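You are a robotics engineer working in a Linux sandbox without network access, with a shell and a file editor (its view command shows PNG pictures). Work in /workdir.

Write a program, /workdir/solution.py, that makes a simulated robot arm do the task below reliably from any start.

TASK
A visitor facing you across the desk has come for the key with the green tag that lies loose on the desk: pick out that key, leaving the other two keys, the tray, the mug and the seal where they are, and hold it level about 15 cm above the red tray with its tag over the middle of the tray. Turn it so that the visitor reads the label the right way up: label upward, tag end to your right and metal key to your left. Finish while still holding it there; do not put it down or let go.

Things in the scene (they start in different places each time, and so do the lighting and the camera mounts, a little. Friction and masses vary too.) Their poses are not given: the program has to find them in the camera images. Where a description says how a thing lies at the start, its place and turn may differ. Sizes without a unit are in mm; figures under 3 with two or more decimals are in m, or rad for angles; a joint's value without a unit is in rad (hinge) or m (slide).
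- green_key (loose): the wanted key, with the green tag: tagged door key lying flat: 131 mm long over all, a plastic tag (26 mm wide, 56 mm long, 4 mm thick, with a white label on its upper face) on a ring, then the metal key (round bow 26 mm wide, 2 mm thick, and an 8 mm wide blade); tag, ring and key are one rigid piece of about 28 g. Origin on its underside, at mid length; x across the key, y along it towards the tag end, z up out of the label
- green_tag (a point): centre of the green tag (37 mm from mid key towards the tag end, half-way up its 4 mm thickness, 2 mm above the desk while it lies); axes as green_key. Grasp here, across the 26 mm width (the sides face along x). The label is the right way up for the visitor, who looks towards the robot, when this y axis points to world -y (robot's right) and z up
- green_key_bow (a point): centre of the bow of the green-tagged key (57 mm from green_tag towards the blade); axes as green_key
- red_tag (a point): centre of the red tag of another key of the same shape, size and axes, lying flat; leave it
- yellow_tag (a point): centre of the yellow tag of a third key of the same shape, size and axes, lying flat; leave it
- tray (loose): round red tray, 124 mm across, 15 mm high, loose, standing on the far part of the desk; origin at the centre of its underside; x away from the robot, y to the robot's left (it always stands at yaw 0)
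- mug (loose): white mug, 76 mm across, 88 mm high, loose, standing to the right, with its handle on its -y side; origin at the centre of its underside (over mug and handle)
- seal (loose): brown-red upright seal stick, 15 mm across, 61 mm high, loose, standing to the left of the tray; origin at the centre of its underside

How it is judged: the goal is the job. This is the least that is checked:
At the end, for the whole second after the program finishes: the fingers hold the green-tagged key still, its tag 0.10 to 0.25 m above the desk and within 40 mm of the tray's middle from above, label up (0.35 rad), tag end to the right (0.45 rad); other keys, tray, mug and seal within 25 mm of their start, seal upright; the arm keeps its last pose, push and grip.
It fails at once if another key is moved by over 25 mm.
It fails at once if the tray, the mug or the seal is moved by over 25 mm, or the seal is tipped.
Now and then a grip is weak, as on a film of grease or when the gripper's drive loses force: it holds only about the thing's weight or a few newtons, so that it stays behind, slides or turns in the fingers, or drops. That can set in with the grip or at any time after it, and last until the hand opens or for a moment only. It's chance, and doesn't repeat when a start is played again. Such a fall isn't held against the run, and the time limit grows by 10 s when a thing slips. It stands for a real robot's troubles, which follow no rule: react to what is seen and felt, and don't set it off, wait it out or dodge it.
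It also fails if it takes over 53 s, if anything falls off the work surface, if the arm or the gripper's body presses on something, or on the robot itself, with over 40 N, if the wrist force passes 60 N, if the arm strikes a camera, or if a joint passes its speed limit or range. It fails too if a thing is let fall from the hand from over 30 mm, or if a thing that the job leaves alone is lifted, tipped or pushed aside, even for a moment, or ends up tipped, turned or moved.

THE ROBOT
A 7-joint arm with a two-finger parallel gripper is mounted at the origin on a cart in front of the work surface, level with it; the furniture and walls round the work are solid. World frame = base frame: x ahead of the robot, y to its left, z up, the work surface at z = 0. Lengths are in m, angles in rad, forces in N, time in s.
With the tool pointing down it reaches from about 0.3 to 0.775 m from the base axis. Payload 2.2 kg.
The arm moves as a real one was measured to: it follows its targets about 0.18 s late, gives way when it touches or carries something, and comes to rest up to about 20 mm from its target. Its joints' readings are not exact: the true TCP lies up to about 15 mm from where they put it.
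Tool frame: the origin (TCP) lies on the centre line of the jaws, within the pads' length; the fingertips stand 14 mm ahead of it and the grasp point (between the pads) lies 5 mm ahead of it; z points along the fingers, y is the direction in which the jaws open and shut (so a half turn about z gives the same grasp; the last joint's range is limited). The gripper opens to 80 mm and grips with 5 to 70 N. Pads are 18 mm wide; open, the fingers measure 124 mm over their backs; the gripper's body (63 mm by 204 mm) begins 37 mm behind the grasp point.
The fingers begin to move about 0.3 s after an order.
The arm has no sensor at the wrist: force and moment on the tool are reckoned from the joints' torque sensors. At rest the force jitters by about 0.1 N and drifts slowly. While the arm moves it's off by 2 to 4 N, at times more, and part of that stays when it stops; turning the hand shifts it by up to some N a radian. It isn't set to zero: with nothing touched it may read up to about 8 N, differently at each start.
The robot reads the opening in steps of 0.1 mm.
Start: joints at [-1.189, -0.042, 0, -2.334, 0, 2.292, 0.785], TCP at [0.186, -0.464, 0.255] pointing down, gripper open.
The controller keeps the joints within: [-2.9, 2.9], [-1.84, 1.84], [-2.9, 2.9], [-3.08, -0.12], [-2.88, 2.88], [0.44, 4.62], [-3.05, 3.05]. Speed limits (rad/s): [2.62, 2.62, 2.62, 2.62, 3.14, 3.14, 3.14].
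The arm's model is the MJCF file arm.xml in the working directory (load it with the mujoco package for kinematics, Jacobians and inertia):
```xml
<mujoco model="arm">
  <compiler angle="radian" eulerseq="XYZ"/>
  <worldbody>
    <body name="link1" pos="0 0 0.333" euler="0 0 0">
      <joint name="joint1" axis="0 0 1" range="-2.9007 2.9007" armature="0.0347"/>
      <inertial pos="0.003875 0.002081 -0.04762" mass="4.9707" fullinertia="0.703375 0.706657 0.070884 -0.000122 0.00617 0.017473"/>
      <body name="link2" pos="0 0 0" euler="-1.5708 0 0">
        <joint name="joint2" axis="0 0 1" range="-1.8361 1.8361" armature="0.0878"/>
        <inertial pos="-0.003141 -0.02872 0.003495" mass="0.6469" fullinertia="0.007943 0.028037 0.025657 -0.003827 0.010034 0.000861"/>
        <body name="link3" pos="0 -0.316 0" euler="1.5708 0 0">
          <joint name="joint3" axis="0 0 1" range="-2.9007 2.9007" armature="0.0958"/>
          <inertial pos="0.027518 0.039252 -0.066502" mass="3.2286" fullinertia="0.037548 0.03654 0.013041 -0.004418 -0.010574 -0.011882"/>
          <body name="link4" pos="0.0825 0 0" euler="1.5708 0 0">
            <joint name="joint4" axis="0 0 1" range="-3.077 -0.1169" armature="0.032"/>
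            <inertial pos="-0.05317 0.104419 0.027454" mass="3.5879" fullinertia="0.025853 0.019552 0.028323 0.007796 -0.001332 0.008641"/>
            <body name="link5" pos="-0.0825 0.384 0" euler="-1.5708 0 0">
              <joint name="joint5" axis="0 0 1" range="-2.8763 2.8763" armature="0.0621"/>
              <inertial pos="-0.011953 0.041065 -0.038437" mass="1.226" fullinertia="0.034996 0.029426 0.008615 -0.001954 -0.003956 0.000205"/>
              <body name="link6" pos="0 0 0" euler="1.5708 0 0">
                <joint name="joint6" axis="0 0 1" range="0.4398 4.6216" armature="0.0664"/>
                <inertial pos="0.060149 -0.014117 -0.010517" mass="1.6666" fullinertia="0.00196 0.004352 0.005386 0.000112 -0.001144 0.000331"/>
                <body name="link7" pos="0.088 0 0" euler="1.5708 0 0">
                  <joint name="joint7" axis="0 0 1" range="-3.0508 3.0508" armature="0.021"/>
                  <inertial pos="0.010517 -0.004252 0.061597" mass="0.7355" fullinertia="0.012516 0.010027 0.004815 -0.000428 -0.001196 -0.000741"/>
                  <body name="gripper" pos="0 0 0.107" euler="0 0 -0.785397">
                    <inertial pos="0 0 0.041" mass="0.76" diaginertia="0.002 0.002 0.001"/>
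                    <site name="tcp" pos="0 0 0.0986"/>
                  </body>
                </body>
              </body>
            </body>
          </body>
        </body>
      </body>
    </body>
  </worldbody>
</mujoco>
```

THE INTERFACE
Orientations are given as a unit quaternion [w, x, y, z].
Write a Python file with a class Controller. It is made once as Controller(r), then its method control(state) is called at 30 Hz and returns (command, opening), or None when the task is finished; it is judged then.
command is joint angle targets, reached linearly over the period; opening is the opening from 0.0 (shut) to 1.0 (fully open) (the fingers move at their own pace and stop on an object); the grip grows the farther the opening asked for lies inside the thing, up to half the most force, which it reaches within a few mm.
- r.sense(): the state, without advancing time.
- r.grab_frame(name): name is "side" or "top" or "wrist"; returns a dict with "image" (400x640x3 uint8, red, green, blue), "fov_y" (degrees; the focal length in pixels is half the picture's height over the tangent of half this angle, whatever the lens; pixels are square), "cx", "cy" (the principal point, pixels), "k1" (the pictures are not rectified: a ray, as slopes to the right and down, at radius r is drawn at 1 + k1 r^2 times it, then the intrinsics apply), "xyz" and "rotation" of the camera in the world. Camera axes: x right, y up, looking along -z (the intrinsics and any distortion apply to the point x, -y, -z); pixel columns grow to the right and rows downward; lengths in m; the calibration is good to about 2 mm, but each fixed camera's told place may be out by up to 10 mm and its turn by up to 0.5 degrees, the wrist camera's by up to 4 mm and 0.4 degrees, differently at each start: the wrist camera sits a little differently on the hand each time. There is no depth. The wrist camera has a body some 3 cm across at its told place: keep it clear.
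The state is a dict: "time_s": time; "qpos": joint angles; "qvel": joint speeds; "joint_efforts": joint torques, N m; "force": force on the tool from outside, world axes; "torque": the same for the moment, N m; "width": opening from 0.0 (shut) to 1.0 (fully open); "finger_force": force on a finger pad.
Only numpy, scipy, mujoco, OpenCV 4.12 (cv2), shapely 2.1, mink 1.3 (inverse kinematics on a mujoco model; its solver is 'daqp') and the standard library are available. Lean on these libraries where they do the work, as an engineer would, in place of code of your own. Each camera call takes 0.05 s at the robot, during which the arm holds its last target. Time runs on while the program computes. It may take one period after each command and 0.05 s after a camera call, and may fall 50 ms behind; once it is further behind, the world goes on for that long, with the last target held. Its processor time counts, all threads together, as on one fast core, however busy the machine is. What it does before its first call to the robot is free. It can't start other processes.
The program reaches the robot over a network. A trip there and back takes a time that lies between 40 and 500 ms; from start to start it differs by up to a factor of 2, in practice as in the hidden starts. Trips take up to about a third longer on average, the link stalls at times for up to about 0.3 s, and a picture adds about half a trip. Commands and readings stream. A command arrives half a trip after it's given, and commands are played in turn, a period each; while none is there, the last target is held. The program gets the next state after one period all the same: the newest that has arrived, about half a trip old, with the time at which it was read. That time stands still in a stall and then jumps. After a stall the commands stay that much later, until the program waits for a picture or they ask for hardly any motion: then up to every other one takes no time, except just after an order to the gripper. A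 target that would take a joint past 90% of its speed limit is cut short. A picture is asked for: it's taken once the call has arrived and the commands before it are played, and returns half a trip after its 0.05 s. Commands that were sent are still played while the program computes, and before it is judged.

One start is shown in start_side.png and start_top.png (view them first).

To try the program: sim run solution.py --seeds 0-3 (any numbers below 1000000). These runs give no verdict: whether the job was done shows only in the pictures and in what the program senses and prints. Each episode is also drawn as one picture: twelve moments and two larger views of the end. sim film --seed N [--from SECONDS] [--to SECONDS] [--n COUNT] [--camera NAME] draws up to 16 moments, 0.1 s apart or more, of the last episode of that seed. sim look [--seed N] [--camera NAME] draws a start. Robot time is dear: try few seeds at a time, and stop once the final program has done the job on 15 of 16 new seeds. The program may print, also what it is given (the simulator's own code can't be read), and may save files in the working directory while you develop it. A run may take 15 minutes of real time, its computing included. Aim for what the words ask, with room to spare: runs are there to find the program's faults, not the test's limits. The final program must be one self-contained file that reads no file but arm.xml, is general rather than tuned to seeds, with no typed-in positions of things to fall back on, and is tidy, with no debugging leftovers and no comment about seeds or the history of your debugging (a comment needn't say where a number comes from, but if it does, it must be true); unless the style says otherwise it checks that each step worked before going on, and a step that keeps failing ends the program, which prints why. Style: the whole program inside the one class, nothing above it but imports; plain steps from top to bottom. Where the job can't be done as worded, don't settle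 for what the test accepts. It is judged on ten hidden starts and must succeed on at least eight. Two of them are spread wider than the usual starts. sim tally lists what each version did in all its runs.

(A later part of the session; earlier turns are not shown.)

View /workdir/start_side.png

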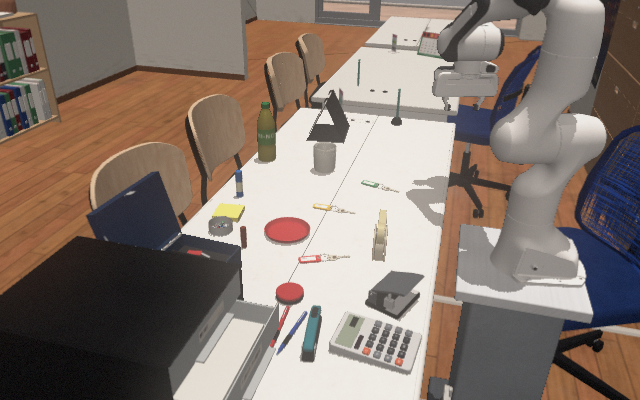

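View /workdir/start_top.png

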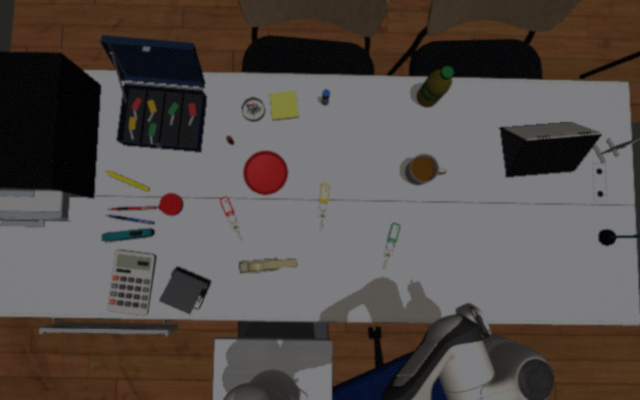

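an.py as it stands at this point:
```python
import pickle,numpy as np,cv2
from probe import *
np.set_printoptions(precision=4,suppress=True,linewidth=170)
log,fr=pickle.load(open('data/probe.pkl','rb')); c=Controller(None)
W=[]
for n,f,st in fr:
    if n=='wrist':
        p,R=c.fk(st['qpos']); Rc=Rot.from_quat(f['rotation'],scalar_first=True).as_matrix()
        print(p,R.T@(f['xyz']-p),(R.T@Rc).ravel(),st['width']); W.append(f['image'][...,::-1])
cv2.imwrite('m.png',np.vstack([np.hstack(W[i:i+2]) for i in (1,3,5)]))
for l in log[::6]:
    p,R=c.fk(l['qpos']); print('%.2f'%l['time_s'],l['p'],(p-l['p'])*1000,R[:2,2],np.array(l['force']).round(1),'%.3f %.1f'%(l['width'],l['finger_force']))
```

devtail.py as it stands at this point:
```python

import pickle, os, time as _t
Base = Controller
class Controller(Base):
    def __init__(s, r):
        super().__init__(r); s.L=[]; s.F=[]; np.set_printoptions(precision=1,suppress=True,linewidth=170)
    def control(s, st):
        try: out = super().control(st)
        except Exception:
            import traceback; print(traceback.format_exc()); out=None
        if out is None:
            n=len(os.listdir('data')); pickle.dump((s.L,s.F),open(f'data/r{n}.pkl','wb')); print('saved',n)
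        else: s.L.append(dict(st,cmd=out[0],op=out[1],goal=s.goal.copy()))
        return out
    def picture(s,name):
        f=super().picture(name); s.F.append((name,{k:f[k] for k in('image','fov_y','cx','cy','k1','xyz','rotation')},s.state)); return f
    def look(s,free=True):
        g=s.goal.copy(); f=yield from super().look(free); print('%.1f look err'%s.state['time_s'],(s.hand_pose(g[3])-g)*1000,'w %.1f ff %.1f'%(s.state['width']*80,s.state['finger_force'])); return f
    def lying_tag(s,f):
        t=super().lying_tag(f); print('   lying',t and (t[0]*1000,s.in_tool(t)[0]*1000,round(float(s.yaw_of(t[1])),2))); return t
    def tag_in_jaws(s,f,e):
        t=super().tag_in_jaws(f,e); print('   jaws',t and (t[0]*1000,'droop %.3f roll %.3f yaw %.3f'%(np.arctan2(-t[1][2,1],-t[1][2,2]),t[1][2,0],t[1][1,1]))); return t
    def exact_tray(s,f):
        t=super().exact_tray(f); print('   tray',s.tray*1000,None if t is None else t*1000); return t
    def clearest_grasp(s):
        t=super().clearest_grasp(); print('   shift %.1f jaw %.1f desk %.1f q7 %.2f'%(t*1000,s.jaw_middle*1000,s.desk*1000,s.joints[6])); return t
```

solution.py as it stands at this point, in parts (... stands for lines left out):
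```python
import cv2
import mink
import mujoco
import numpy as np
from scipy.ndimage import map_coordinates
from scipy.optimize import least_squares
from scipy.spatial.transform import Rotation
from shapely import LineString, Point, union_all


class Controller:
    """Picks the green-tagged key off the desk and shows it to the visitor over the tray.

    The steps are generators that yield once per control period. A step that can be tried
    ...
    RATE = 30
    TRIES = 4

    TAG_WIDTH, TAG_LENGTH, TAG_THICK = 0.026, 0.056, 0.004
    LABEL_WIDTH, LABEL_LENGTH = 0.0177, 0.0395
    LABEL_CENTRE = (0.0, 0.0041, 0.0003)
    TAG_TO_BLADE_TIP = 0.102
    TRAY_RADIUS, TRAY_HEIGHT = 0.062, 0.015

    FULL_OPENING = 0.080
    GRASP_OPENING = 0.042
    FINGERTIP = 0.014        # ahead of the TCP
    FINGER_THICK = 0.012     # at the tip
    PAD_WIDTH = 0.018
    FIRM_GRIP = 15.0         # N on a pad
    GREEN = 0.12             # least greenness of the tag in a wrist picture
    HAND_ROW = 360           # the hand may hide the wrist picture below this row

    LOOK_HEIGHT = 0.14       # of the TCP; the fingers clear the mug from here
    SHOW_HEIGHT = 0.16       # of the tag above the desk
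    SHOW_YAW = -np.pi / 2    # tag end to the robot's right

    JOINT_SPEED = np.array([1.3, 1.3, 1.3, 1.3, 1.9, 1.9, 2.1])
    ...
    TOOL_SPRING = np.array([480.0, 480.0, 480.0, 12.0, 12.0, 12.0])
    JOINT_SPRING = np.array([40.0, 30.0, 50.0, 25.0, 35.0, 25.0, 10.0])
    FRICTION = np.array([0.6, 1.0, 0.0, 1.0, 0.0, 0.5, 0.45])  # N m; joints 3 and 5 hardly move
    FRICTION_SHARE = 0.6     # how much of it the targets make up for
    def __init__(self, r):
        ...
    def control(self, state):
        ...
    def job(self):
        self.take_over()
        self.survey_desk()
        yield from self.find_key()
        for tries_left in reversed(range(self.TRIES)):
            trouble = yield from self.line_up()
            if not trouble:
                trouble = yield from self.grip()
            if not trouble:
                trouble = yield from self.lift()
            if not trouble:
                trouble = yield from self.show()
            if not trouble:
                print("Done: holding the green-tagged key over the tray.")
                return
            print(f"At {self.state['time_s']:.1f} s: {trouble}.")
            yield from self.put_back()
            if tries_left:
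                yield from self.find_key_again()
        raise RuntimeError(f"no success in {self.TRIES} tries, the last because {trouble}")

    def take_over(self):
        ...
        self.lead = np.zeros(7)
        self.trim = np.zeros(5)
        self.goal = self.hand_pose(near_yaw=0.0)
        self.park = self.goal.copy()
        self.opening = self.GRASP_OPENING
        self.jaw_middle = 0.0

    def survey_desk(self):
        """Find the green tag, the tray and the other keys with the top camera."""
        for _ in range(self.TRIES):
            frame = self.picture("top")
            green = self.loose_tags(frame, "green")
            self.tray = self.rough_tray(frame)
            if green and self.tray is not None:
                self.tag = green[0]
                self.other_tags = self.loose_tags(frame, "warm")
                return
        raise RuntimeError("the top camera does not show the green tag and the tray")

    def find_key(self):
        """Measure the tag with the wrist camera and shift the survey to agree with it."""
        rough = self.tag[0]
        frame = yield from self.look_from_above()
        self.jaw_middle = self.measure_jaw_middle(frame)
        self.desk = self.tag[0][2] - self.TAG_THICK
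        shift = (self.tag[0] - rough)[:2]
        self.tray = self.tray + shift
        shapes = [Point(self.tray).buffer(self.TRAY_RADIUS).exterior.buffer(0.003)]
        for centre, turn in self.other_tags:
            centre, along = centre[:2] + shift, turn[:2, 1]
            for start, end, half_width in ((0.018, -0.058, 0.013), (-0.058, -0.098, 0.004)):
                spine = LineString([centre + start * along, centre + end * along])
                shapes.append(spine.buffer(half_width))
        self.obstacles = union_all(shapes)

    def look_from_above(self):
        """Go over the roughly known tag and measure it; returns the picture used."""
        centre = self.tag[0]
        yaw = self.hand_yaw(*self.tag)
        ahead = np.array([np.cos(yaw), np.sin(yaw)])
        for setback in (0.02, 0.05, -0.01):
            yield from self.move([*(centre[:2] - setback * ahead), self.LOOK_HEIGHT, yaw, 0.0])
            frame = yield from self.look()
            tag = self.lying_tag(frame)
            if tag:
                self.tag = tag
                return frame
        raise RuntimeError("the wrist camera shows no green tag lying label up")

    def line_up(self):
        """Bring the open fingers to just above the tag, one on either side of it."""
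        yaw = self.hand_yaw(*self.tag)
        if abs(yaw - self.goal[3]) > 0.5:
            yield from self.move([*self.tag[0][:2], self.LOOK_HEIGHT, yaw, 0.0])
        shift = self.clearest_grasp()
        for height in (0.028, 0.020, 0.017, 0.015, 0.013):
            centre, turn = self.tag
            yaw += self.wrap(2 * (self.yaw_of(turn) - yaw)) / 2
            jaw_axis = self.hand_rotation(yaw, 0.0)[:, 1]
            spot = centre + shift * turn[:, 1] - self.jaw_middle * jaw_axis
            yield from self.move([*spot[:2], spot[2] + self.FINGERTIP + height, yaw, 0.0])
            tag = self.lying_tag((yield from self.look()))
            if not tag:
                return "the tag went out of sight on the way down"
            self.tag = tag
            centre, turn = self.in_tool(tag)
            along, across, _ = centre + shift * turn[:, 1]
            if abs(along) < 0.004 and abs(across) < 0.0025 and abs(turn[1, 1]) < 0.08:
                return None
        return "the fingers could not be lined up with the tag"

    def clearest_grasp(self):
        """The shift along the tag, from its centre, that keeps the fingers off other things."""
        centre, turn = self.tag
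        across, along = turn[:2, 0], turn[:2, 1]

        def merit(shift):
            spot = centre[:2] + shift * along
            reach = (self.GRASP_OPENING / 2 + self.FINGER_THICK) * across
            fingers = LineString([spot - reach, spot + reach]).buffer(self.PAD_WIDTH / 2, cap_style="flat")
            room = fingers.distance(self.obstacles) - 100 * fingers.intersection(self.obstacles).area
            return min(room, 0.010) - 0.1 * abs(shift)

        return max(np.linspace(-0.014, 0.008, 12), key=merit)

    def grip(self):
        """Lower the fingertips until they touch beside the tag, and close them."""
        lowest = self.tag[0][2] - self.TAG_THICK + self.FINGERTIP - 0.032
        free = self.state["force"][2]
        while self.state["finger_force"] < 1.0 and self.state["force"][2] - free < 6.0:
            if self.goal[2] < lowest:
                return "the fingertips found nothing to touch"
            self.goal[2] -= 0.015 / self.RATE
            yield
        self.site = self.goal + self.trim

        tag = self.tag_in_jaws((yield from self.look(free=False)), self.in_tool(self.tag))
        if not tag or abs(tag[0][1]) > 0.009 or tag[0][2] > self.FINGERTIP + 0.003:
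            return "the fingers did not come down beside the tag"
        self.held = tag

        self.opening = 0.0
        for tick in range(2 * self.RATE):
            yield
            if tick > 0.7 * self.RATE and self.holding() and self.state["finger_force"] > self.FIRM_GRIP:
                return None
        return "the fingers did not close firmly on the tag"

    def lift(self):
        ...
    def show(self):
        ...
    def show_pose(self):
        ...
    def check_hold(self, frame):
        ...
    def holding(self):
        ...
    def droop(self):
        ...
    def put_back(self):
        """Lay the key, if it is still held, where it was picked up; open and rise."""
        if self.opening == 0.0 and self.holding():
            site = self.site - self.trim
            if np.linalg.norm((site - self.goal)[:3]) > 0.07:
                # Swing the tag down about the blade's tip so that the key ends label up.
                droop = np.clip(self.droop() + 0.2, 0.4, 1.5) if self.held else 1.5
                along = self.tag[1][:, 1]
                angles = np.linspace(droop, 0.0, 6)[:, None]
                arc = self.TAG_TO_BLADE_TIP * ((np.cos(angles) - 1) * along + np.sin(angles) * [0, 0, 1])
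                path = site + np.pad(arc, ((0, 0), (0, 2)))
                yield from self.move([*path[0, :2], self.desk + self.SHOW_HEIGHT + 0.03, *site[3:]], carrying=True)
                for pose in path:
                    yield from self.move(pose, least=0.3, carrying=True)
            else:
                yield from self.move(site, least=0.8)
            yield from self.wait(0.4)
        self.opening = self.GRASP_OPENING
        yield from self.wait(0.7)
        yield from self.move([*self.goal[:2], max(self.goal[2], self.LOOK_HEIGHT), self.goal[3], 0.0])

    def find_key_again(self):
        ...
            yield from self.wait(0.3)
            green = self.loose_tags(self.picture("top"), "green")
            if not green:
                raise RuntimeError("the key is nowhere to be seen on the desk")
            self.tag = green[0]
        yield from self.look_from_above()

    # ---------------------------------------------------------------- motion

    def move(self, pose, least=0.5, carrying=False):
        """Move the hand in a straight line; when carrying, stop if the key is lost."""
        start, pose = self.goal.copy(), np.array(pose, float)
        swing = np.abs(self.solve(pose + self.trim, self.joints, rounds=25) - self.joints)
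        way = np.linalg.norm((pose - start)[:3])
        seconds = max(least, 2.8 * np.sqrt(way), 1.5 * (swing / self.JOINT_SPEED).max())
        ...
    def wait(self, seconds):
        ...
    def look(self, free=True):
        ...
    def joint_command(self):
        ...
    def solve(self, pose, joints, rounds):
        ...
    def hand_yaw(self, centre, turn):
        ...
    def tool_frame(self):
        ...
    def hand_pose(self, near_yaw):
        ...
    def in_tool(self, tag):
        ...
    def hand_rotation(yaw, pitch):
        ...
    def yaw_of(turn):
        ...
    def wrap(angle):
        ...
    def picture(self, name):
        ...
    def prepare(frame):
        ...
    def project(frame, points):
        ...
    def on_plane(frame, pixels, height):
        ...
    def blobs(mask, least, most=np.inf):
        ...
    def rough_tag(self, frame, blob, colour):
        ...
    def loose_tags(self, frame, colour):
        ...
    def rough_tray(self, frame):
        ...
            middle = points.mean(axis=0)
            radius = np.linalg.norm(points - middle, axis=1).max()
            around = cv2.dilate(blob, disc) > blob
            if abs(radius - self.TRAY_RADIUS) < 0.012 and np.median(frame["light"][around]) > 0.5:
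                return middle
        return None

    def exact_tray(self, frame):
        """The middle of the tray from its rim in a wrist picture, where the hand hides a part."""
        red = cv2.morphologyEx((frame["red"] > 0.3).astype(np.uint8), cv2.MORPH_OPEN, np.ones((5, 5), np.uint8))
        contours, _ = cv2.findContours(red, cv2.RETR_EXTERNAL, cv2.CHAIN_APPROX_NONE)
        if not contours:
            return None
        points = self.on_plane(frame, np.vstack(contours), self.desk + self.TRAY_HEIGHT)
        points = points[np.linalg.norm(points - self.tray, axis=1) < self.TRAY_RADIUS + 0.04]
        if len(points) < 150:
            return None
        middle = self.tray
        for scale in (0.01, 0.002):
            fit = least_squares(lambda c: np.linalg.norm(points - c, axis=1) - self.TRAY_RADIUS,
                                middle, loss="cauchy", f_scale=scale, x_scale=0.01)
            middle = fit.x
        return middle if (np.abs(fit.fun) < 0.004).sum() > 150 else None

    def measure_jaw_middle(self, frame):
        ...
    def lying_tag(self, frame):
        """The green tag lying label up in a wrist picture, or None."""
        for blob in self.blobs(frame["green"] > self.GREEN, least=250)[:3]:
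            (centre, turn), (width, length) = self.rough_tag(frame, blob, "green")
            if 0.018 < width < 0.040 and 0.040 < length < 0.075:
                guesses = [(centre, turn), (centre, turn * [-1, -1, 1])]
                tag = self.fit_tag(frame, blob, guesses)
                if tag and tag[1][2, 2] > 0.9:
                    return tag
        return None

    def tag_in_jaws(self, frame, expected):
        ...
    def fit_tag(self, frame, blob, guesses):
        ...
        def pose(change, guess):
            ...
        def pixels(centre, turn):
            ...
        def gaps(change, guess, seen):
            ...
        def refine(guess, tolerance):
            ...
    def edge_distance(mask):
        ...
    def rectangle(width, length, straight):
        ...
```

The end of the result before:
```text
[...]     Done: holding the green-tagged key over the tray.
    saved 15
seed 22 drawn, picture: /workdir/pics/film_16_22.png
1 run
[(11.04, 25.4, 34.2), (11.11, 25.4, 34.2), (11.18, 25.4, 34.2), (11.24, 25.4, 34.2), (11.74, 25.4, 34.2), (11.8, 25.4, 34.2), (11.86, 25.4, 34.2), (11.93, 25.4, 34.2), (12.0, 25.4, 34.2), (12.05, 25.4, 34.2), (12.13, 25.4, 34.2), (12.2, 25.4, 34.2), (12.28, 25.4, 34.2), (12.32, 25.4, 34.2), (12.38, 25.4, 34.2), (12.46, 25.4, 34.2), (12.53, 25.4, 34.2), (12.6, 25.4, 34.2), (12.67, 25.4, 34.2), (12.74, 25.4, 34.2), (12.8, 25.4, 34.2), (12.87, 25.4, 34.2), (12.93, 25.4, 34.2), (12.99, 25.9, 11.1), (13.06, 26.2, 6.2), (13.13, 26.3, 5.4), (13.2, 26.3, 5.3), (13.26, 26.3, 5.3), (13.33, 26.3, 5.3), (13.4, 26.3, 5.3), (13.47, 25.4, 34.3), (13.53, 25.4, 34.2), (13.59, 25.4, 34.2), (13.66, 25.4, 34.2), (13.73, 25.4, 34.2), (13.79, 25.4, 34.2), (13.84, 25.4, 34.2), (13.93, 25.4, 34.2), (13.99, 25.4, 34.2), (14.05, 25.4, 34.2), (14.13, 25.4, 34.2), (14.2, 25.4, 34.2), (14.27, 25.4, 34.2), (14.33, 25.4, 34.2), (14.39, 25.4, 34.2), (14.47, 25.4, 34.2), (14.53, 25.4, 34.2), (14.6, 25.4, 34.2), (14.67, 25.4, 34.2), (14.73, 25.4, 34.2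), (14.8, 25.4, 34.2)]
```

```bash
cd /workdir; sed -i 's/least=250)\[:3\]:/least=250):/' solution.py; cat > off6.py <<'E'
import pickle,numpy as np,cv2,glob
from solution import *
c=Controller(None); f0=pickle.load(open('data/probe.pkl','rb'))[1][0][1]; R=[]
for fn in glob.glob('tops/*'):
    f=c.prepare(dict(f0,image=cv2.imread(fn)[...,::-1])); ce,tu=c.loose_tags(f,'green')[0]; ce=ce[:2]; yaw=c.hand_yaw(ce,tu); ax=np.array([np.cos(yaw),np.sin(yaw)]); left=np.array([-ax[1],ax[0]])
    body=LineString([ce-.102*left,ce+.102*left]).buffer(.0315,cap_style='flat'); cam=Point(ce+.068*ax+.025*left).buffer(.02)
    mug=seal=disp=None
    for b in c.blobs(cv2.morphologyEx((f['warm']>.3).astype('u1'),cv2.MORPH_OPEN,np.ones((7,7),'u1')),200,700):
        p=c.on_plane(f,cv2.findNonZero(b),.075).mean(0)
        if p[1]<-.22 and .45<p[0]<.74: mug=Point(p).buffer(.038)
    for b in c.blobs(f['red']>.2,8,90):
        p=c.on_plane(f,cv2.findNonZero(b),.04).mean(0)
        if .1<p[1]<.27 and .55<p[0]<.8 and f['light'][b>0].mean()<.45: seal=Point(p).buffer(.009)
    for b in c.blobs(f['warm']>.13,300,1200):
        p=c.on_plane(f,cv2.findNonZero(b),.04)
        if abs(p.mean(0)-[.34,.05]).max()<.06: from shapely import MultiPoint; disp=MultiPoint(p).convex_hull
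    R.append([int(fn[5:-4])]+[np.nan if o is None else s.distance(o)*1000 for o in(mug,seal,disp) for s in(body,cam)])
R=np.array(R); np.set_printoptions(precision=0,suppress=True)
for k,n in enumerate(['mug body','mug cam','seal body','seal cam','disp body','disp cam'],1): i=np.argsort(R[:,k])[:5]; print(n,np.isnan(R[:,k]).sum(),R[i][:,[0,k]].tolist())
E
python off6.py | sed 's/\.[0-9]*//g'
cat solution.py devtail.py > inj.py; cat >> inj.py <<'E'

Dev = Controller
class Controller(Dev):
    done=False
    def check_hold(s,f):
        t=super().check_hold(f)
        if not s.done and s.goal[2]>.12:
            s.done=True; s.held=None; return 'pretend swung'
        return t
E
sim run inj.py --seeds 30
```

```text
mug body 4 [[67, 0], [126, 0], [80, 0], [51, 1], [115, 3]]
mug cam 4 [[74, 76], [80, 77], [126, 80], [67, 81], [115, 93]]
seal body 37 [[119, 0], [109, 2], [70, 14], [61, 21], [124, 22]]
seal cam 37 [[119, 58], [109, 121], [105, 131], [131, 131], [79, 135]]
disp body 1 [[86, 1], [30, 4], [39, 47], [54, 47], [6, 57]]
disp cam 1 [[121, 28], [39, 28], [82, 36], [30, 39], [138, 41]]
seed 30: ran (48.48 s, 0.63 s of it while the program computed)
  peaks (forces smoothed over 0.04 s; joint_speed as a share of its limit): {'wrist_N': 30.04, 'joint_speed': 0.42}
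  printed:
    3.5 look err [-4.7  3.  -5.2 -5.9 -5.6] w 42.0 ff 0.0
       lying (array([483. ,  45.4,   4.8]), array([  1. ,  19.1, 129.9]), -0.89)
       shift 0.0 jaw 1.1 desk 0.8 q7 -1.37
    5.4 look err [ 0.2 -1.3 -0.5 -7.3 -4. ] w 42.0 ff 0.0
       lying (array([481.5,  47.3,   6.7]), array([ 3.4,  0.8, 39.5]), -0.9)
    8.7 look err [-1.4 -0.1 11.  -0.  -0.5] w 42.0 ff 3.6
       jaws (array([ 3.3,  1.8, 12. ]), 'droop 0.008 roll 0.005 yaw 0.001')
    11.1 look err [4.6 2.6 0.3 4.4 5.6] w 0.4 ff 0.0
    At 11.1 s: the key is not in the fingers.
    13.7 look err [ 2.3  0.1  0.9  1.5 -0.9] w 42.0 ff 0.0
       lying (array([483.2,  46.7,   7.8]), array([  3.9,  -5.4, 133.1]), -0.92)
       shift 0.0 jaw 1.1 desk 0.8 q7 -1.38
    15.5 look err [-7.  -1.6 -1.2 13.5 -4. ] w 42.0 ff 0.0
       lying (array([482.7,  48.2,   7. ]), array([-1.7,  7.2, 41.6]), -0.92)
    17.0 look err [-0.9 -2.5  2.4 -6.2 -3.8] w 42.0 ff 0.0
       lying (array([482.6,  48.1,   7. ]), array([ 1.3,  2.4, 36.5]), -0.92)
    20.1 look err [-0.3  0.1 10.8  0.6  1.4] w 42.0 ff 4.4
       jaws (array([ 1.6,  2.4, 12.1]), 'droop 0.003 roll 0.015 yaw 0.006')
    22.5 look err [ 5.4  3.4 -2.7  1.8  6.6] w 25.2 ff 34.8
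       jaws (array([ 2.1, -1.1, 11.8]), 'droop 0.012 roll 0.015 yaw 0.032')
    26.0 look err [-3.  -3.  -0.9  5.7  4.7] w 25.2 ff 34.8
       jaws (array([ 2. , -1.4, 12.6]), 'droop 0.013 roll 0.009 yaw 0.030')
    At 26.0 s: pretend swung.
    34.2 look err [  6.7  -0.    2.9 -12.5   3.9] w 42.0 ff 0.0
       lying (array([478.3,  48.1,   5.9]), array([  9.7,  -8.2, 137. ]), -0.9)
       shift 0.0 jaw 1.1 desk 0.8 q7 -1.34
    36.1 look err [-8.  -0.9 -1.6  3.2 -2.9] w 42.0 ff 0.0
       lying (array([477.4,  50.2,   6.8]), array([-2.2,  7.8, 39.4]), -0.9)
    37.7 look err [-0.9 -0.5  2.4  6.2 -1.5] w 42.0 ff 0.0
       lying (array([477.2,  50.2,   7.2]), array([-0.1,  1.2, 36. ]), -0.89)
    40.9 look err [-0.5  0.1 11.6  0.2 -1.1] w 42.0 ff 4.8
       jaws (array([-0.1,  1.3, 12.2]), 'droop 0.014 roll 0.013 yaw -0.005')
    43.3 look err [ 5.1  3.9 -2.7  6.9  5.1] w 25.2 ff 34.6
       jaws (array([ 0.4, -1. , 11.7]), 'droop 0.010 roll 0.021 yaw 0.036')
    46.9 look err [-3.3 -3.9 -0.9  0.1  7.2] w 25.2 ff 34.6
       jaws (array([ 0.4, -1.4, 12.4]), 'droop 0.009 roll 0.034 yaw 0.042')
       tray [ 643.7 -154.5] [ 637.5 -165.8]
    Done: holding the green-tagged key over the tray.
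    saved 16
seed 30 drawn, picture: /workdir/pics/film_17_30.png
1 run
```

```bash
cd /workdir; python - <<'E'
import pickle,numpy as np,cv2
L,F=pickle.load(open('data/r16.pkl','rb'))
for l in L[::4]:
    if 28<l['time_s']<33 or 9.5<l['time_s']<11.2: print('%.2f'%l['time_s'],'%.1f %.1f'%(l['width']*80,l['finger_force']),np.round(l['force'],1),np.round(l['goal'][:3]*1000))
out=[]
for s in (67,126,80,51,115,119,109,86):
    a=cv2.imread(f'tops/{s}.png'); a=a[110:290,(300 if s in(67,126,80,51,115) else 170):][:,:180]; a=cv2.resize(np.clip(a*1.7,0,255).astype('u1'),None,fx=2.5,fy=2.5,interpolation=cv2.INTER_CUBIC); cv2.putText(a,str(s),(5,440),0,1,(255,0,0),2); out.append(a)
cv2.imwrite('m.png',np.vstack([np.hstack(out[:4]),np.hstack(out[4:])]))
E
sim film --seed 30 --from 28.5 --to 32 --n 9 --camera side; sim film --seed 67 --from 16 --to 20 --n 4 --camera top
```

View /workdir/m.png

View /workdir/pics/film_4_67.png

```text
9.56 25.1 37.6 [ 0.2 -3.5 11.3] [482.  44.  10.]
9.69 25.1 37.5 [ 0.3 -3.7 10.6] [482.  44.  20.]
9.82 25.8 3.8 [ 3.5 -4.2  8.1] [482.  44.  34.]
9.93 25.8 3.3 [ 3.5 -4.5  8.1] [482.  44.  48.]
10.09 25.9 1.0 [ 3.9 -4.2  3.8] [482.  44.  53.]
10.22 25.8 0.8 [ 3.4 -4.2  1.5] [482.  44.  53.]
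10.35 10.7 0.0 [ 3.7 -5.   1.3] [482.  44.  53.]
10.50 0.4 0.0 [ 3.7 -4.3  1.8] [482.  44.  53.]
10.62 0.4 0.0 [ 3.1 -4.4  2.6] [487.  46.  54.]
28.06 25.2 34.8 [ 2.7 -4.5  1.7] [426. 121. 161.]
28.18 25.2 34.8 [ 3.3 -4.   1.7] [426. 121. 141.]
28.31 25.2 34.8 [ 4.2 -4.6  2.6] [426. 121. 122.]
28.44 25.2 34.8 [ 3.5 -3.8  3.6] [426. 121. 110.]
28.55 25.2 34.8 [ 2.9 -4.8  2.7] [426. 120. 106.]
28.73 25.2 34.8 [ 2.8 -5.7  1.6] [430. 114. 105.]
28.86 25.2 34.8 [ 3.3 -5.5  1.1] [437. 105. 102.]
28.99 25.2 34.8 [ 3.1 -4.7  0.3] [443.  98. 100.]
29.11 25.2 34.8 [ 2.8 -4.4  0.4] [445.  96.  99.]
29.26 25.2 34.8 [ 1.7 -3.8  1.3] [449.  90.  94.]
29.39 25.2 34.8 [ 2.8 -3.9  1.8] [456.  81.  89.]
29.50 25.2 34.8 [ 2.8 -3.9  1.4] [460.  76.  85.]
29.65 25.2 34.8 [ 2.  -4.7  2. ] [461.  74.  82.]
29.79 25.2 34.8 [ 1.7 -4.   2.3] [466.  69.  75.]
29.92 25.2 34.8 [ 1.8 -4.7  1.7] [470.  62.  66.]
30.06 25.2 34.8 [ 2.4 -5.3  1. ] [473.  60.  62.]
30.15 25.2 34.8 [ 2.1 -4.9  1.6] [474.  58.  58.]
30.32 25.2 34.8 [ 2.6 -4.3  2.1] [477.  54.  47.]
30.44 25.2 34.8 [ 3.1 -3.9  2.4] [480.  50.  38.]
30.59 25.2 34.8 [ 3.2 -4.4  1.8] [481.  49.  35.]
30.73 25.2 34.8 [ 3.1 -4.6  2. ] [481.  48.  27.]
30.85 25.2 34.8 [ 2.9 -4.6  2.2] [482.  47.  15.]
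30.98 25.2 34.8 [ 3.6 -3.8  1.5] [483.  46.   6.]
31.12 25.2 34.8 [ 3.9 -4.1  2. ] [483.  45.   5.]
31.27 25.2 34.8 [ 4.  -3.9  2.4] [483.  45.   5.]
31.39 25.2 34.8 [ 3.9 -3.6  2.4] [483.  45.   5.]
31.50 25.2 34.8 [ 5.1 -3.1  3.2] [483.  45.   5.]
31.66 25.1 43.2 [-1.4 -3.1 14.2] [483.  45.   5.]
31.77 25.1 43.1 [-1.3 -3.4 13.8] [483.  45.   5.]
31.93 25.1 42.9 [-1.4 -3.2 13.4] [483.  45.   5.]
32.06 25.1 42.8 [-1.6 -3.4 13.4] [483.  45.   5.]
32.19 30.4 11.8 [-12.1  -7.2  25.1] [483.  45.   5.]
32.30 39.6 8.0 [-8.9 -5.6 19. ] [483.  45.  14.]
32.44 41.7 10.1 [-11.6  -7.5  22.6] [483.  45.  32.]
32.59 41.8 8.9 [-9.6 -7.5 20.5] [483.  45.  56.]
32.72 41.8 2.5 [-0.6 -5.3  7.8] [483.  45.  82.]
32.86 42.0 0.0 [ 3.7 -4.1  1.9] [483.  45. 107.]
32.99 42.0 0.0 [ 3.7 -4.   2. ] [483.  45. 127.]
picture: /workdir/pics/part_2_30.png
picture: /workdir/pics/part_3_67.png
```

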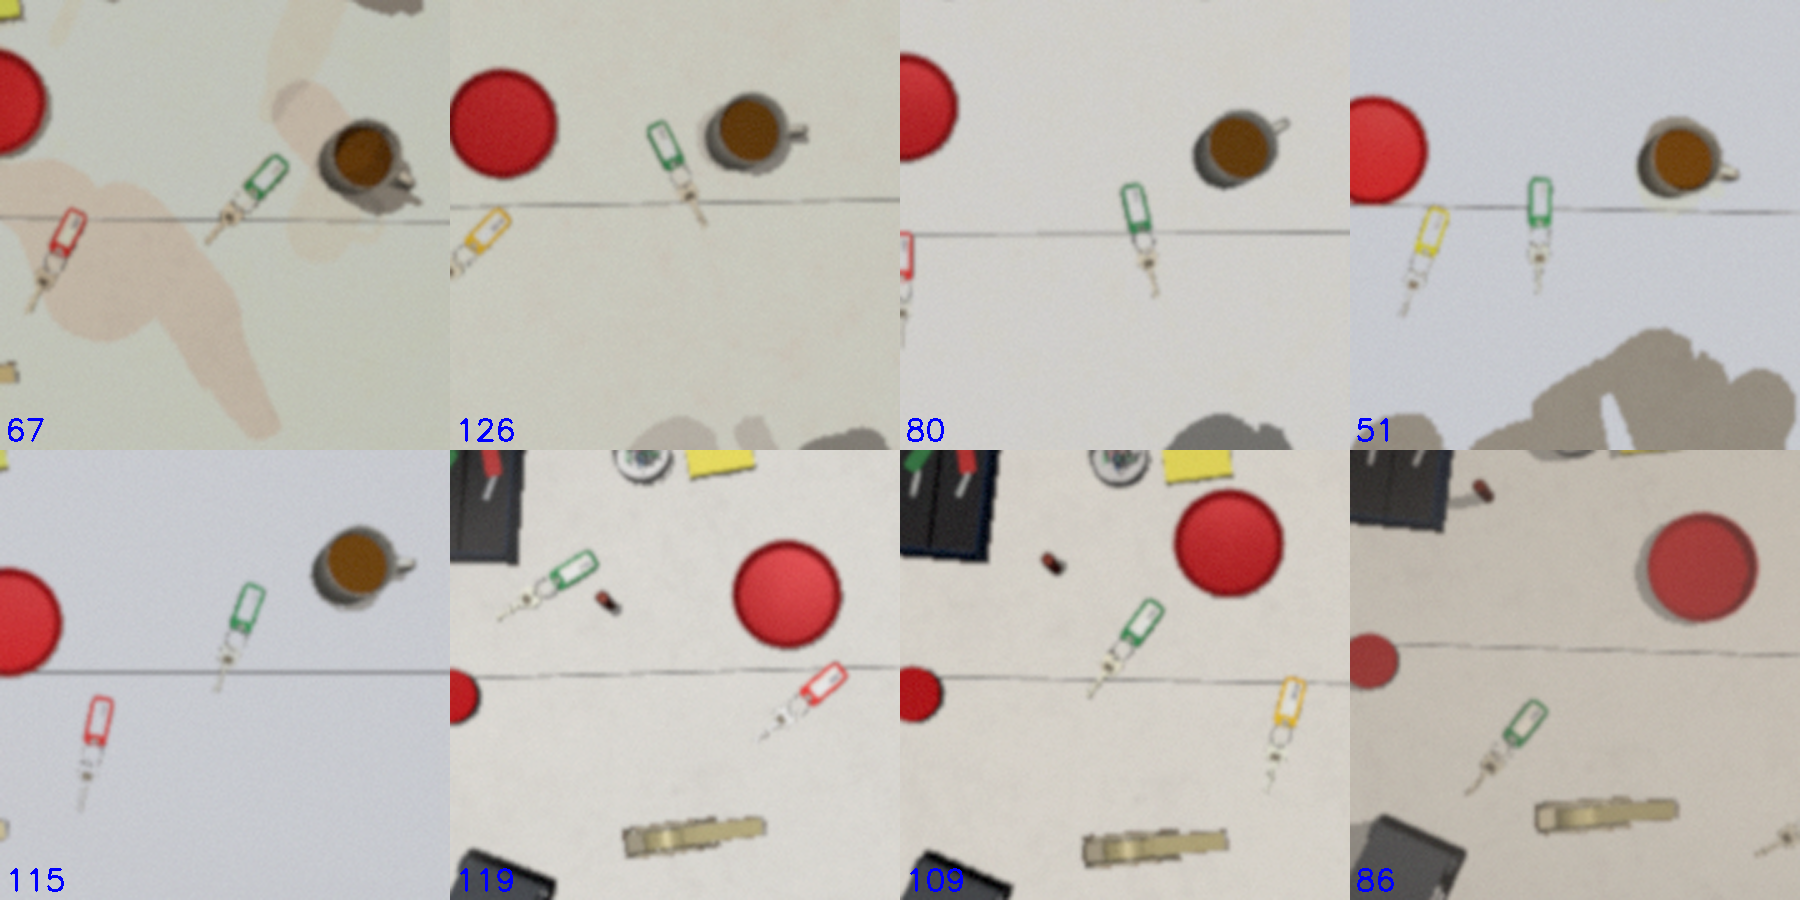

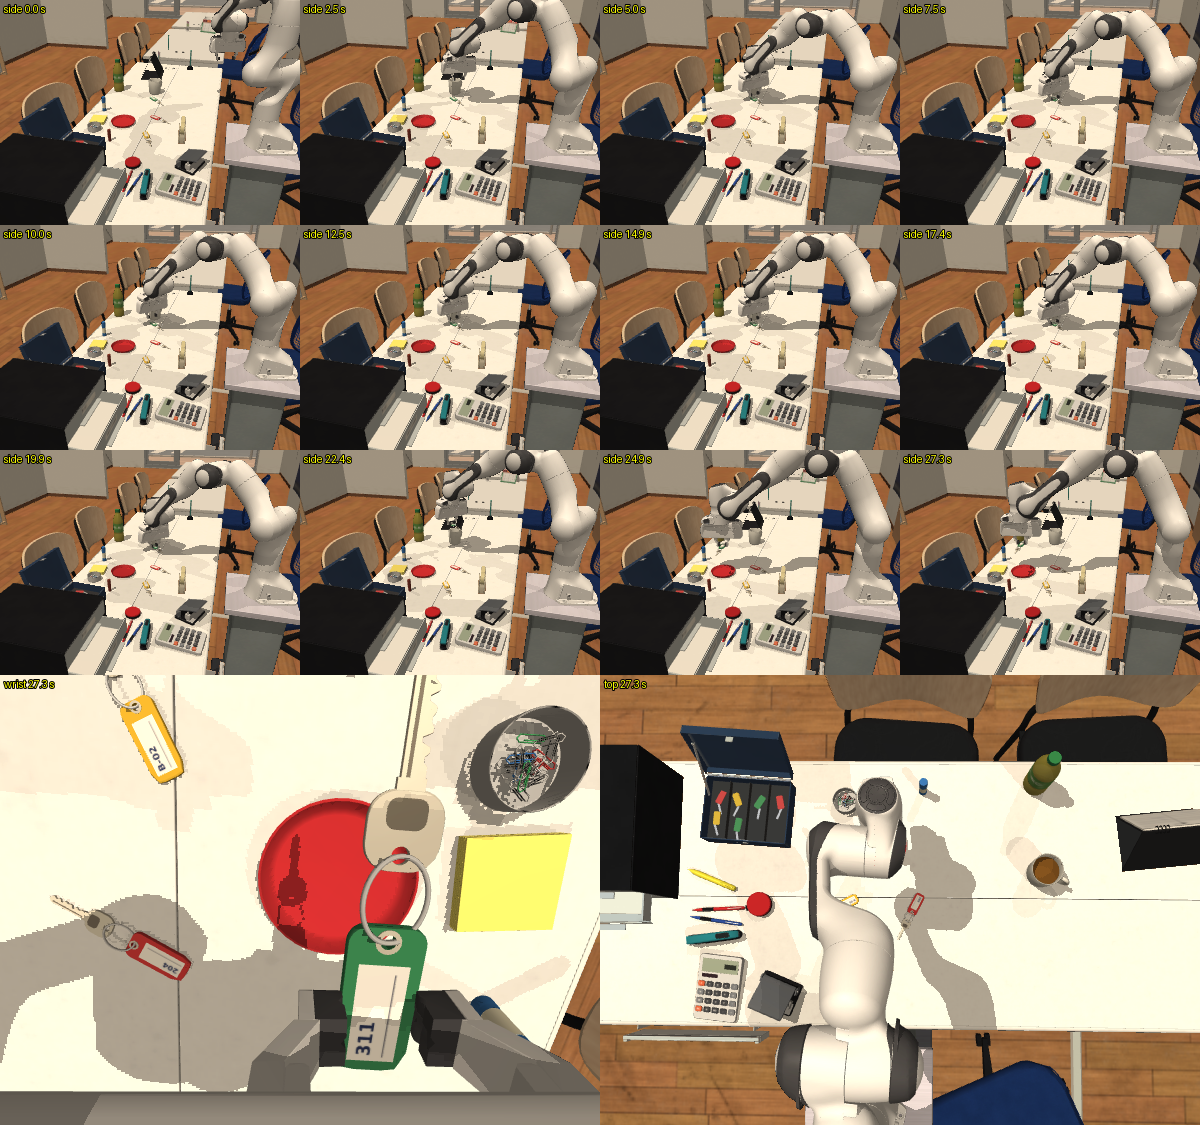

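```bash
cd /workdir; python - <<'E'
s=open('solution.py').read()
def rep(a,b):
    global s
    assert s.count(a)==1,a
    s=s.replace(a,b)
def between(a,b,new):
    global s
    i=s.index(a); j=s.index(b,i); s=s[:i]+new+s[j:]
rep("from shapely import LineString, Point, union_all","from shapely import LineString, MultiPoint, Point, union_all\nfrom shapely.affinity import translate")
rep("    TRAY_RADIUS, TRAY_HEIGHT = 0.062, 0.015\n","    TRAY_RADIUS, TRAY_HEIGHT = 0.062, 0.015\n    MUG_RADIUS, SEAL_RADIUS = 0.038, 0.0075\n")
rep("    PAD_WIDTH = 0.018\n","    PAD_WIDTH = 0.018\n    BODY_WIDTH, BODY_THICK = 0.204, 0.063\n    CAMERA_AHEAD, CAMERA_LEFT, CAMERA_RADIUS = 0.068, 0.025, 0.02\n")
rep('''            trouble = yield from self.line_up()
            if not trouble:
''','''            trouble = yield from self.make_room()
            if not trouble:
                trouble = yield from self.line_up()
            if not trouble:
''')
between("    def survey_desk","    def look_from_above",'''    def survey_desk(self):
        """Find the green tag and the tray with the top camera, and map what is in the way."""
        for _ in range(self.TRIES):
            frame = self.picture("top")
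            green = self.loose_tags(frame, "green")
            self.tray = self.rough_tray(frame)
            if green and self.tray is not None:
                break
        else:
            raise RuntimeError("the top camera does not show the green tag and the tray")
        self.tag = green[0]
        rim = Point(self.tray).buffer(self.TRAY_RADIUS).exterior.buffer(0.003)
        self.low_things = union_all([rim, *map(self.key_shape, self.loose_tags(frame, "warm"))])
        self.tall_things = union_all(self.mug_and_seal(frame))
        self.clutter = union_all(self.dark_things(frame))

    def find_key(self):
        """Measure the tag with the wrist camera and shift the survey to agree with it."""
        rough = self.tag[0]
        frame = yield from self.look_from_above()
        self.jaw_middle = self.measure_jaw_middle(frame)
        self.desk = self.tag[0][2] - self.TAG_THICK
        shift = (self.tag[0] - rough)[:2]
        self.tray = self.tray + shift
        self.low_things = translate(self.low_things, *shift)
        self.tall_things = translate(self.tall_things, *shift)
        self.clutter = translate(self.clutter, *shift)

''')
rep("    def line_up(self):",'''    def make_room(self):
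        """If the hand would hit something at the tag, slide the key clear with a fingertip on it."""
        if self.clearest_grasp(self.tag)[1] > 0.002:
            return None
        step, yaw = self.clearest_slide()
        centre = self.tag[0]
        self.opening = 0.0
        yield from self.move([*centre[:2], self.LOOK_HEIGHT, yaw, 0.0])
        for height in (0.085, 0.020):
            yield from self.move([*centre[:2], centre[2] + self.FINGERTIP + height, yaw, 0.0])
            yield from self.look()
        touched = yield from self.touch(centre[2])
        if touched:
            yield from self.move(self.goal + [*step, 0.0, 0.0, 0.0], least=np.linalg.norm(step) / 0.04)
            yield from self.wait(0.3)
            self.tag = centre + [*step, 0.0], self.tag[1]
        yield from self.move([*self.goal[:2], self.LOOK_HEIGHT, yaw, 0.0])
        self.opening = self.GRASP_OPENING
        yield from self.look_from_above()
        return None if self.clearest_grasp(self.tag)[1] > 0.002 else "there is no room to grip the tag"

    def line_up(self):''')
rep("shift = self.clearest_grasp()","shift, _ = self.clearest_grasp(self.tag)")
between("    def clearest_grasp(self):","        tag = self.tag_in_jaws((yield",'''    def grip(self):
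        """Lower the fingertips until they touch beside the tag, and close them."""
        if not (yield from self.touch(self.tag[0][2] - self.TAG_THICK)):
            return "the fingertips found nothing to touch"
''')
rep('''        self.held = tag

''','''        self.held = tag
        self.site = self.hand_pose(near_yaw=self.goal[3]) + [0.0, 0.0, 0.001, 0.0, 0.0]

''')
rep("            site = self.site - self.trim\n","            site = self.site\n")
rep("    # ---------------------------------------------------------------- motion\n",'''    # ---------------------------------------------------------------- room on the desk

    def clearest_grasp(self, tag):
        """Where to grip, as a shift along the tag from its centre, and the room that leaves."""
        centre, turn = tag
        yaw = self.hand_yaw(centre, turn)
        span = self.GRASP_OPENING + 2 * self.FINGER_THICK

        def room(shift):
            spot = (centre + shift * turn[:, 1])[:2]
            fingers = self.bar(spot, yaw, span, self.PAD_WIDTH)
            return self.room((fingers, self.low_things), (self.hand_shape(spot, yaw), self.tall_things))

        shift = max(np.linspace(-0.014, 0.010, 13), key=lambda shift: room(shift) - 0.1 * abs(shift))
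        return shift, room(shift)

    def clearest_slide(self):
        """A short, unobstructed step for the key to where it can be gripped, and a hand yaw for it."""
        centre, turn = self.tag
        key = self.key_shape(self.tag)
        grasp_yaw = self.hand_yaw(centre, turn)
        span = self.GRASP_OPENING + 2 * self.FINGER_THICK
        tall = self.tall_things.union(self.clutter)
        everything = tall.union(self.low_things)

        def step_room(step):
            spot = centre[:2] + step
            path = union_all([translate(key, *(share * step)) for share in (0.25, 0.5, 0.75, 1.0)])
            return self.room((path, everything), (self.hand_shape(spot, grasp_yaw), tall.buffer(0.008)),
                             (self.bar(spot, grasp_yaw, span, self.PAD_WIDTH), self.low_things))

        def yaw_room(yaw):
            return self.room(*((self.hand_shape(centre[:2] + share * step, yaw), tall.buffer(0.004))
                               for share in (0.0, 0.5, 1.0)))

        steps = [length * np.array([np.cos(angle), np.sin(angle)])
                 for length in (0.03, 0.05, 0.07, 0.09) for angle in np.arange(16) * np.pi / 8]
        step = max(steps, key=lambda step: step_room(step) - 0.03 * np.linalg.norm(step))
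        yaws = np.arctan2(centre[1], centre[0]) + np.pi / 4 - np.linspace(-2.6, 2.6, 27)
        yaw = max(yaws, key=lambda yaw: yaw_room(yaw) - 0.001 * abs(yaw - grasp_yaw))
        if min(step_room(step), yaw_room(yaw)) <= 0.0:
            raise RuntimeError("the key cannot be reached without knocking something")
        return step, yaw

    @staticmethod
    def room(*pairs):
        """The least gap within pairs of shapes, counted up to 12 mm; negative if they overlap."""
        return min(0.012, *(a.distance(b) - 100 * a.intersection(b).area for a, b in pairs if not b.is_empty))

    def key_shape(self, tag):
        centre, along = tag[0][:2], tag[1][:2, 1]
        head = LineString([centre + 0.015 * along, centre - 0.057 * along]).buffer(self.TAG_WIDTH / 2)
        blade = LineString([centre, centre - (self.TAG_TO_BLADE_TIP - 0.004) * along]).buffer(0.004)
        return head.union(blade)

    def hand_shape(self, spot, yaw):
        """The gripper's body and the wrist camera, seen from above."""
        offset = self.hand_rotation(yaw, 0.0) @ [self.CAMERA_AHEAD, -self.CAMERA_LEFT, 0.0]
        camera = Point(spot + offset[:2]).buffer(self.CAMERA_RADIUS)
        return camera.union(self.bar(spot, yaw, self.BODY_WIDTH, self.BODY_THICK))

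    @staticmethod
    def bar(spot, yaw, length, thickness):
        """A rectangle lying along the jaws' direction."""
        half = length / 2 * np.array([np.sin(yaw), -np.cos(yaw)])
        return LineString([spot - half, spot + half]).buffer(thickness / 2, cap_style="flat")

    # ---------------------------------------------------------------- motion

    def touch(self, height):
        """Creep down until the fingertips meet a surface expected at this height."""
        free = self.state["force"][2]
        while self.state["finger_force"] < 1.0 and self.state["force"][2] - free < 6.0:
            if self.goal[2] < height + self.FINGERTIP - 0.032:
                return False
            self.goal[2] -= 0.015 / self.RATE
            yield
        return True
''')
rep("    def exact_tray(self",'''    def mug_and_seal(self, frame):
        """Footprints of the brown disc of coffee and of the small brown-red stick in the top picture."""
        shapes = []
        brown = (frame["warm"] > 0.3) & (frame["red"] < 0.45) & (frame["light"] < 0.6)
        brown = cv2.morphologyEx(brown.astype(np.uint8), cv2.MORPH_OPEN, np.ones((7, 7), np.uint8))
        for blob in self.blobs(brown, least=150, most=800):
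            middle = self.on_plane(frame, cv2.findNonZero(blob), 0.07).mean(axis=0)
            shapes.append(Point(middle).buffer(self.MUG_RADIUS))
        for blob in self.blobs(frame["red"] > 0.12, least=10, most=110):
            if np.percentile(frame["light"][blob > 0], 25) < 0.45:
                middle = Point(self.on_plane(frame, cv2.findNonZero(blob), 0.04).mean(axis=0))
                if middle.distance(self.low_things) > 0.004:
                    shapes.append(middle.buffer(self.SEAL_RADIUS + 0.003))
        return shapes

    def dark_things(self, frame):
        """Footprints of the dark office things within reach in the top picture."""
        dark = (frame["light"] < 0.3) & (frame["red"] < 0.2)
        dark = cv2.morphologyEx(dark.astype(np.uint8), cv2.MORPH_OPEN, np.ones((5, 5), np.uint8))
        contours, _ = cv2.findContours(dark, cv2.RETR_LIST, cv2.CHAIN_APPROX_NONE)
        edges = [self.on_plane(frame, contour[::3], 0.03) for contour in contours if len(contour) > 40]
        return [LineString(edge).simplify(0.004).buffer(0.003, quad_segs=2) for edge in edges]

    def exact_tray(self''')
rep("LineString, MultiPoint, Point","LineString, Point")
s=s.replace('''        tall = self.tall_things.union(self.clutter)
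        everything = tall.union(self.low_things)
''','''        nearby = Point(centre[:2]).buffer(0.25)
        tall = self.tall_things.union(self.clutter).intersection(nearby).buffer(0.004, quad_segs=2)
        everything = tall.union(self.low_things)
''').replace("tall.buffer(0.008)","tall").replace("tall.buffer(0.004))\n                               for share","tall) for share")
open('solution.py','w').write(s)
E
sed -i 's/def clearest_grasp(s):/def clearest_grasp(s,tag):/; s/t=super().clearest_grasp(); print(.   shift %.1f jaw/t=super().clearest_grasp(tag); print('"'"'   shift %.1f room %.1f jaw/; s/%(t\*1000,s.jaw_middle/%(t[0]*1000,t[1]*1000,s.jaw_middle/' devtail.py
cat > off7.py <<'E'
import pickle,numpy as np,cv2,glob,time,shapely
from solution import *
f0=pickle.load(open('data/probe.pkl','rb'))[1][0][1]; ims=[]; T=[]
for fn in sorted(glob.glob('tops/*'),key=lambda s:int(s[5:-4])):
    c=Controller(None); im=cv2.imread(fn); c.picture=lambda n:c.prepare(dict(f0,image=im[...,::-1])); t0=time.process_time(); c.survey_desk(); T.append(time.process_time()-t0); f=c.picture('')
    G=[g for g in shapely.get_parts(c.tall_things) if .42<g.centroid.x<.76 and -.5<g.centroid.y<.3]
    mugs=[g for g in G if g.area>.003]; seals=[g for g in G if g.area<.003]
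    sh,room=c.clearest_grasp(c.tag); sl=None; t0=time.process_time()
    if room<=.002:
        try: sl=c.clearest_slide()
        except RuntimeError as e: sl=None; print(fn,e)
    if len(mugs)!=1 or len(seals)!=1 or room<.01: print(fn,[np.round(g.centroid.coords[0],2).tolist() for g in mugs+seals],'shift %.0f room %.1f'%(sh*1e3,room*1e3),sl,'%.2f'%(time.process_time()-t0))
    if room<.008:
        a=cv2.resize(np.clip(im*1.6,0,255).astype('u1'),None,fx=2,fy=2)
        S=[(c.tall_things,(0,0,255)),(c.low_things,(0,255,255)),(c.clutter,(255,0,255)),(c.hand_shape((c.tag[0]+sh*c.tag[1][:,1])[:2],c.hand_yaw(*c.tag)),(255,0,0))]
        if sl: S+=[(translate(c.key_shape(c.tag),*sl[0]),(0,255,0)),(c.hand_shape(c.tag[0][:2],sl[1]),(255,255,0))]
        for g,col in S:
            for p in shapely.get_parts(g):
                xy=np.array(p.exterior.coords); cv2.polylines(a,[(c.project(f,np.c_[xy,0*xy[:,0]])*2+.5).astype('i4')],True,col)
        u,v=(c.project(f,c.tag[0][None])[0]*2).astype(int); a=a[v-170:v+170,u-200:u+200].copy(); cv2.putText(a,fn,(5,330),0,.7,(255,0,0),2); ims.append(a)
while len(ims)%4: ims.append(0*ims[0])
cv2.imwrite('m.png',np.vstack([np.hstack(ims[i:i+4]) for i in range(0,len(ims),4)])); print(max(T))
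E
python off7.py
```

View /workdir/m.png

```text
tops/4.png [[0.63, -0.39], [0.57, 0.29]] shift -14 room 7.8 None 0.00
tops/20.png [[0.66, 0.13]] shift 0 room 12.0 None 0.00
tops/25.png [[0.67, 0.09]] shift 0 room 12.0 None 0.00
tops/35.png [[0.6, -0.41]] shift 0 room 12.0 None 0.00
tops/41.png [[0.64, 0.1]] shift 0 room 12.0 None 0.00
tops/44.png [[0.62, -0.39], [0.76, 0.06], [0.63, 0.16]] shift 0 room 12.0 None 0.00
tops/51.png [[0.55, -0.41], [0.69, 0.18]] shift -14 room 8.0 None 0.00
tops/52.png [[0.59, -0.4], [0.75, 0.07], [0.65, 0.17]] shift 0 room 12.0 None 0.00
tops/54.png [[0.58, -0.43]] shift 0 room 12.0 None 0.00
tops/56.png [[0.58, -0.38], [0.75, 0.08], [0.66, 0.17]] shift 0 room 12.0 None 0.00
tops/58.png [[0.62, -0.39], [0.65, 0.17]] shift -14 room 6.4 None 0.00
tops/64.png [[0.57, -0.4], [0.64, 0.11]] shift -14 room 7.3 None 0.00
tops/71.png [[0.67, -0.4]] shift 0 room 12.0 None 0.00
tops/80.png [[0.57, -0.41], [0.6, 0.17]] shift -14 room -36.3 (array([3.061617e-18, 5.000000e-02]), np.float64(-0.36850415734396)) 0.05
tops/86.png [[0.7, 0.15]] shift 0 room 12.0 None 0.00
tops/99.png [[0.61, -0.35], [0.76, -0.38], [0.66, 0.12]] shift 0 room 12.0 None 0.00
tops/100.png [[0.63, -0.43]] shift 0 room 12.0 None 0.00
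tops/109.png [[0.54, -0.46], [0.62, 0.13]] shift 0 room 0.7 (array([-3.0000000e-02,  3.6739404e-18]), np.float64(1.8491593359655027)) 0.06
tops/110.png [[0.56, -0.41], [0.6, 0.28]] shift -14 room -32.3 (array([-0.04619398,  0.01913417]), np.float64(3.714412242653338)) 0.06
tops/111.png [[0.56, -0.4], [0.73, -0.04], [0.65, 0.13]] shift 0 room 12.0 None 0.00
tops/119.png [[0.55, -0.38], [0.58, 0.13]] shift -14 room -23.4 (array([-0.04949747,  0.04949747]), np.float64(0.8482199359294724)) 0.07
tops/122.png [[0.58, -0.37], [0.65, 0.15]] shift 10 room 2.4 None 0.00
tops/126.png [[0.58, -0.37], [0.63, 0.19]] shift 10 room -142.8 (array([0.04949747, 0.04949747]), np.float64(1.7157439692406682)) 0.05
0.0786554060000011
```

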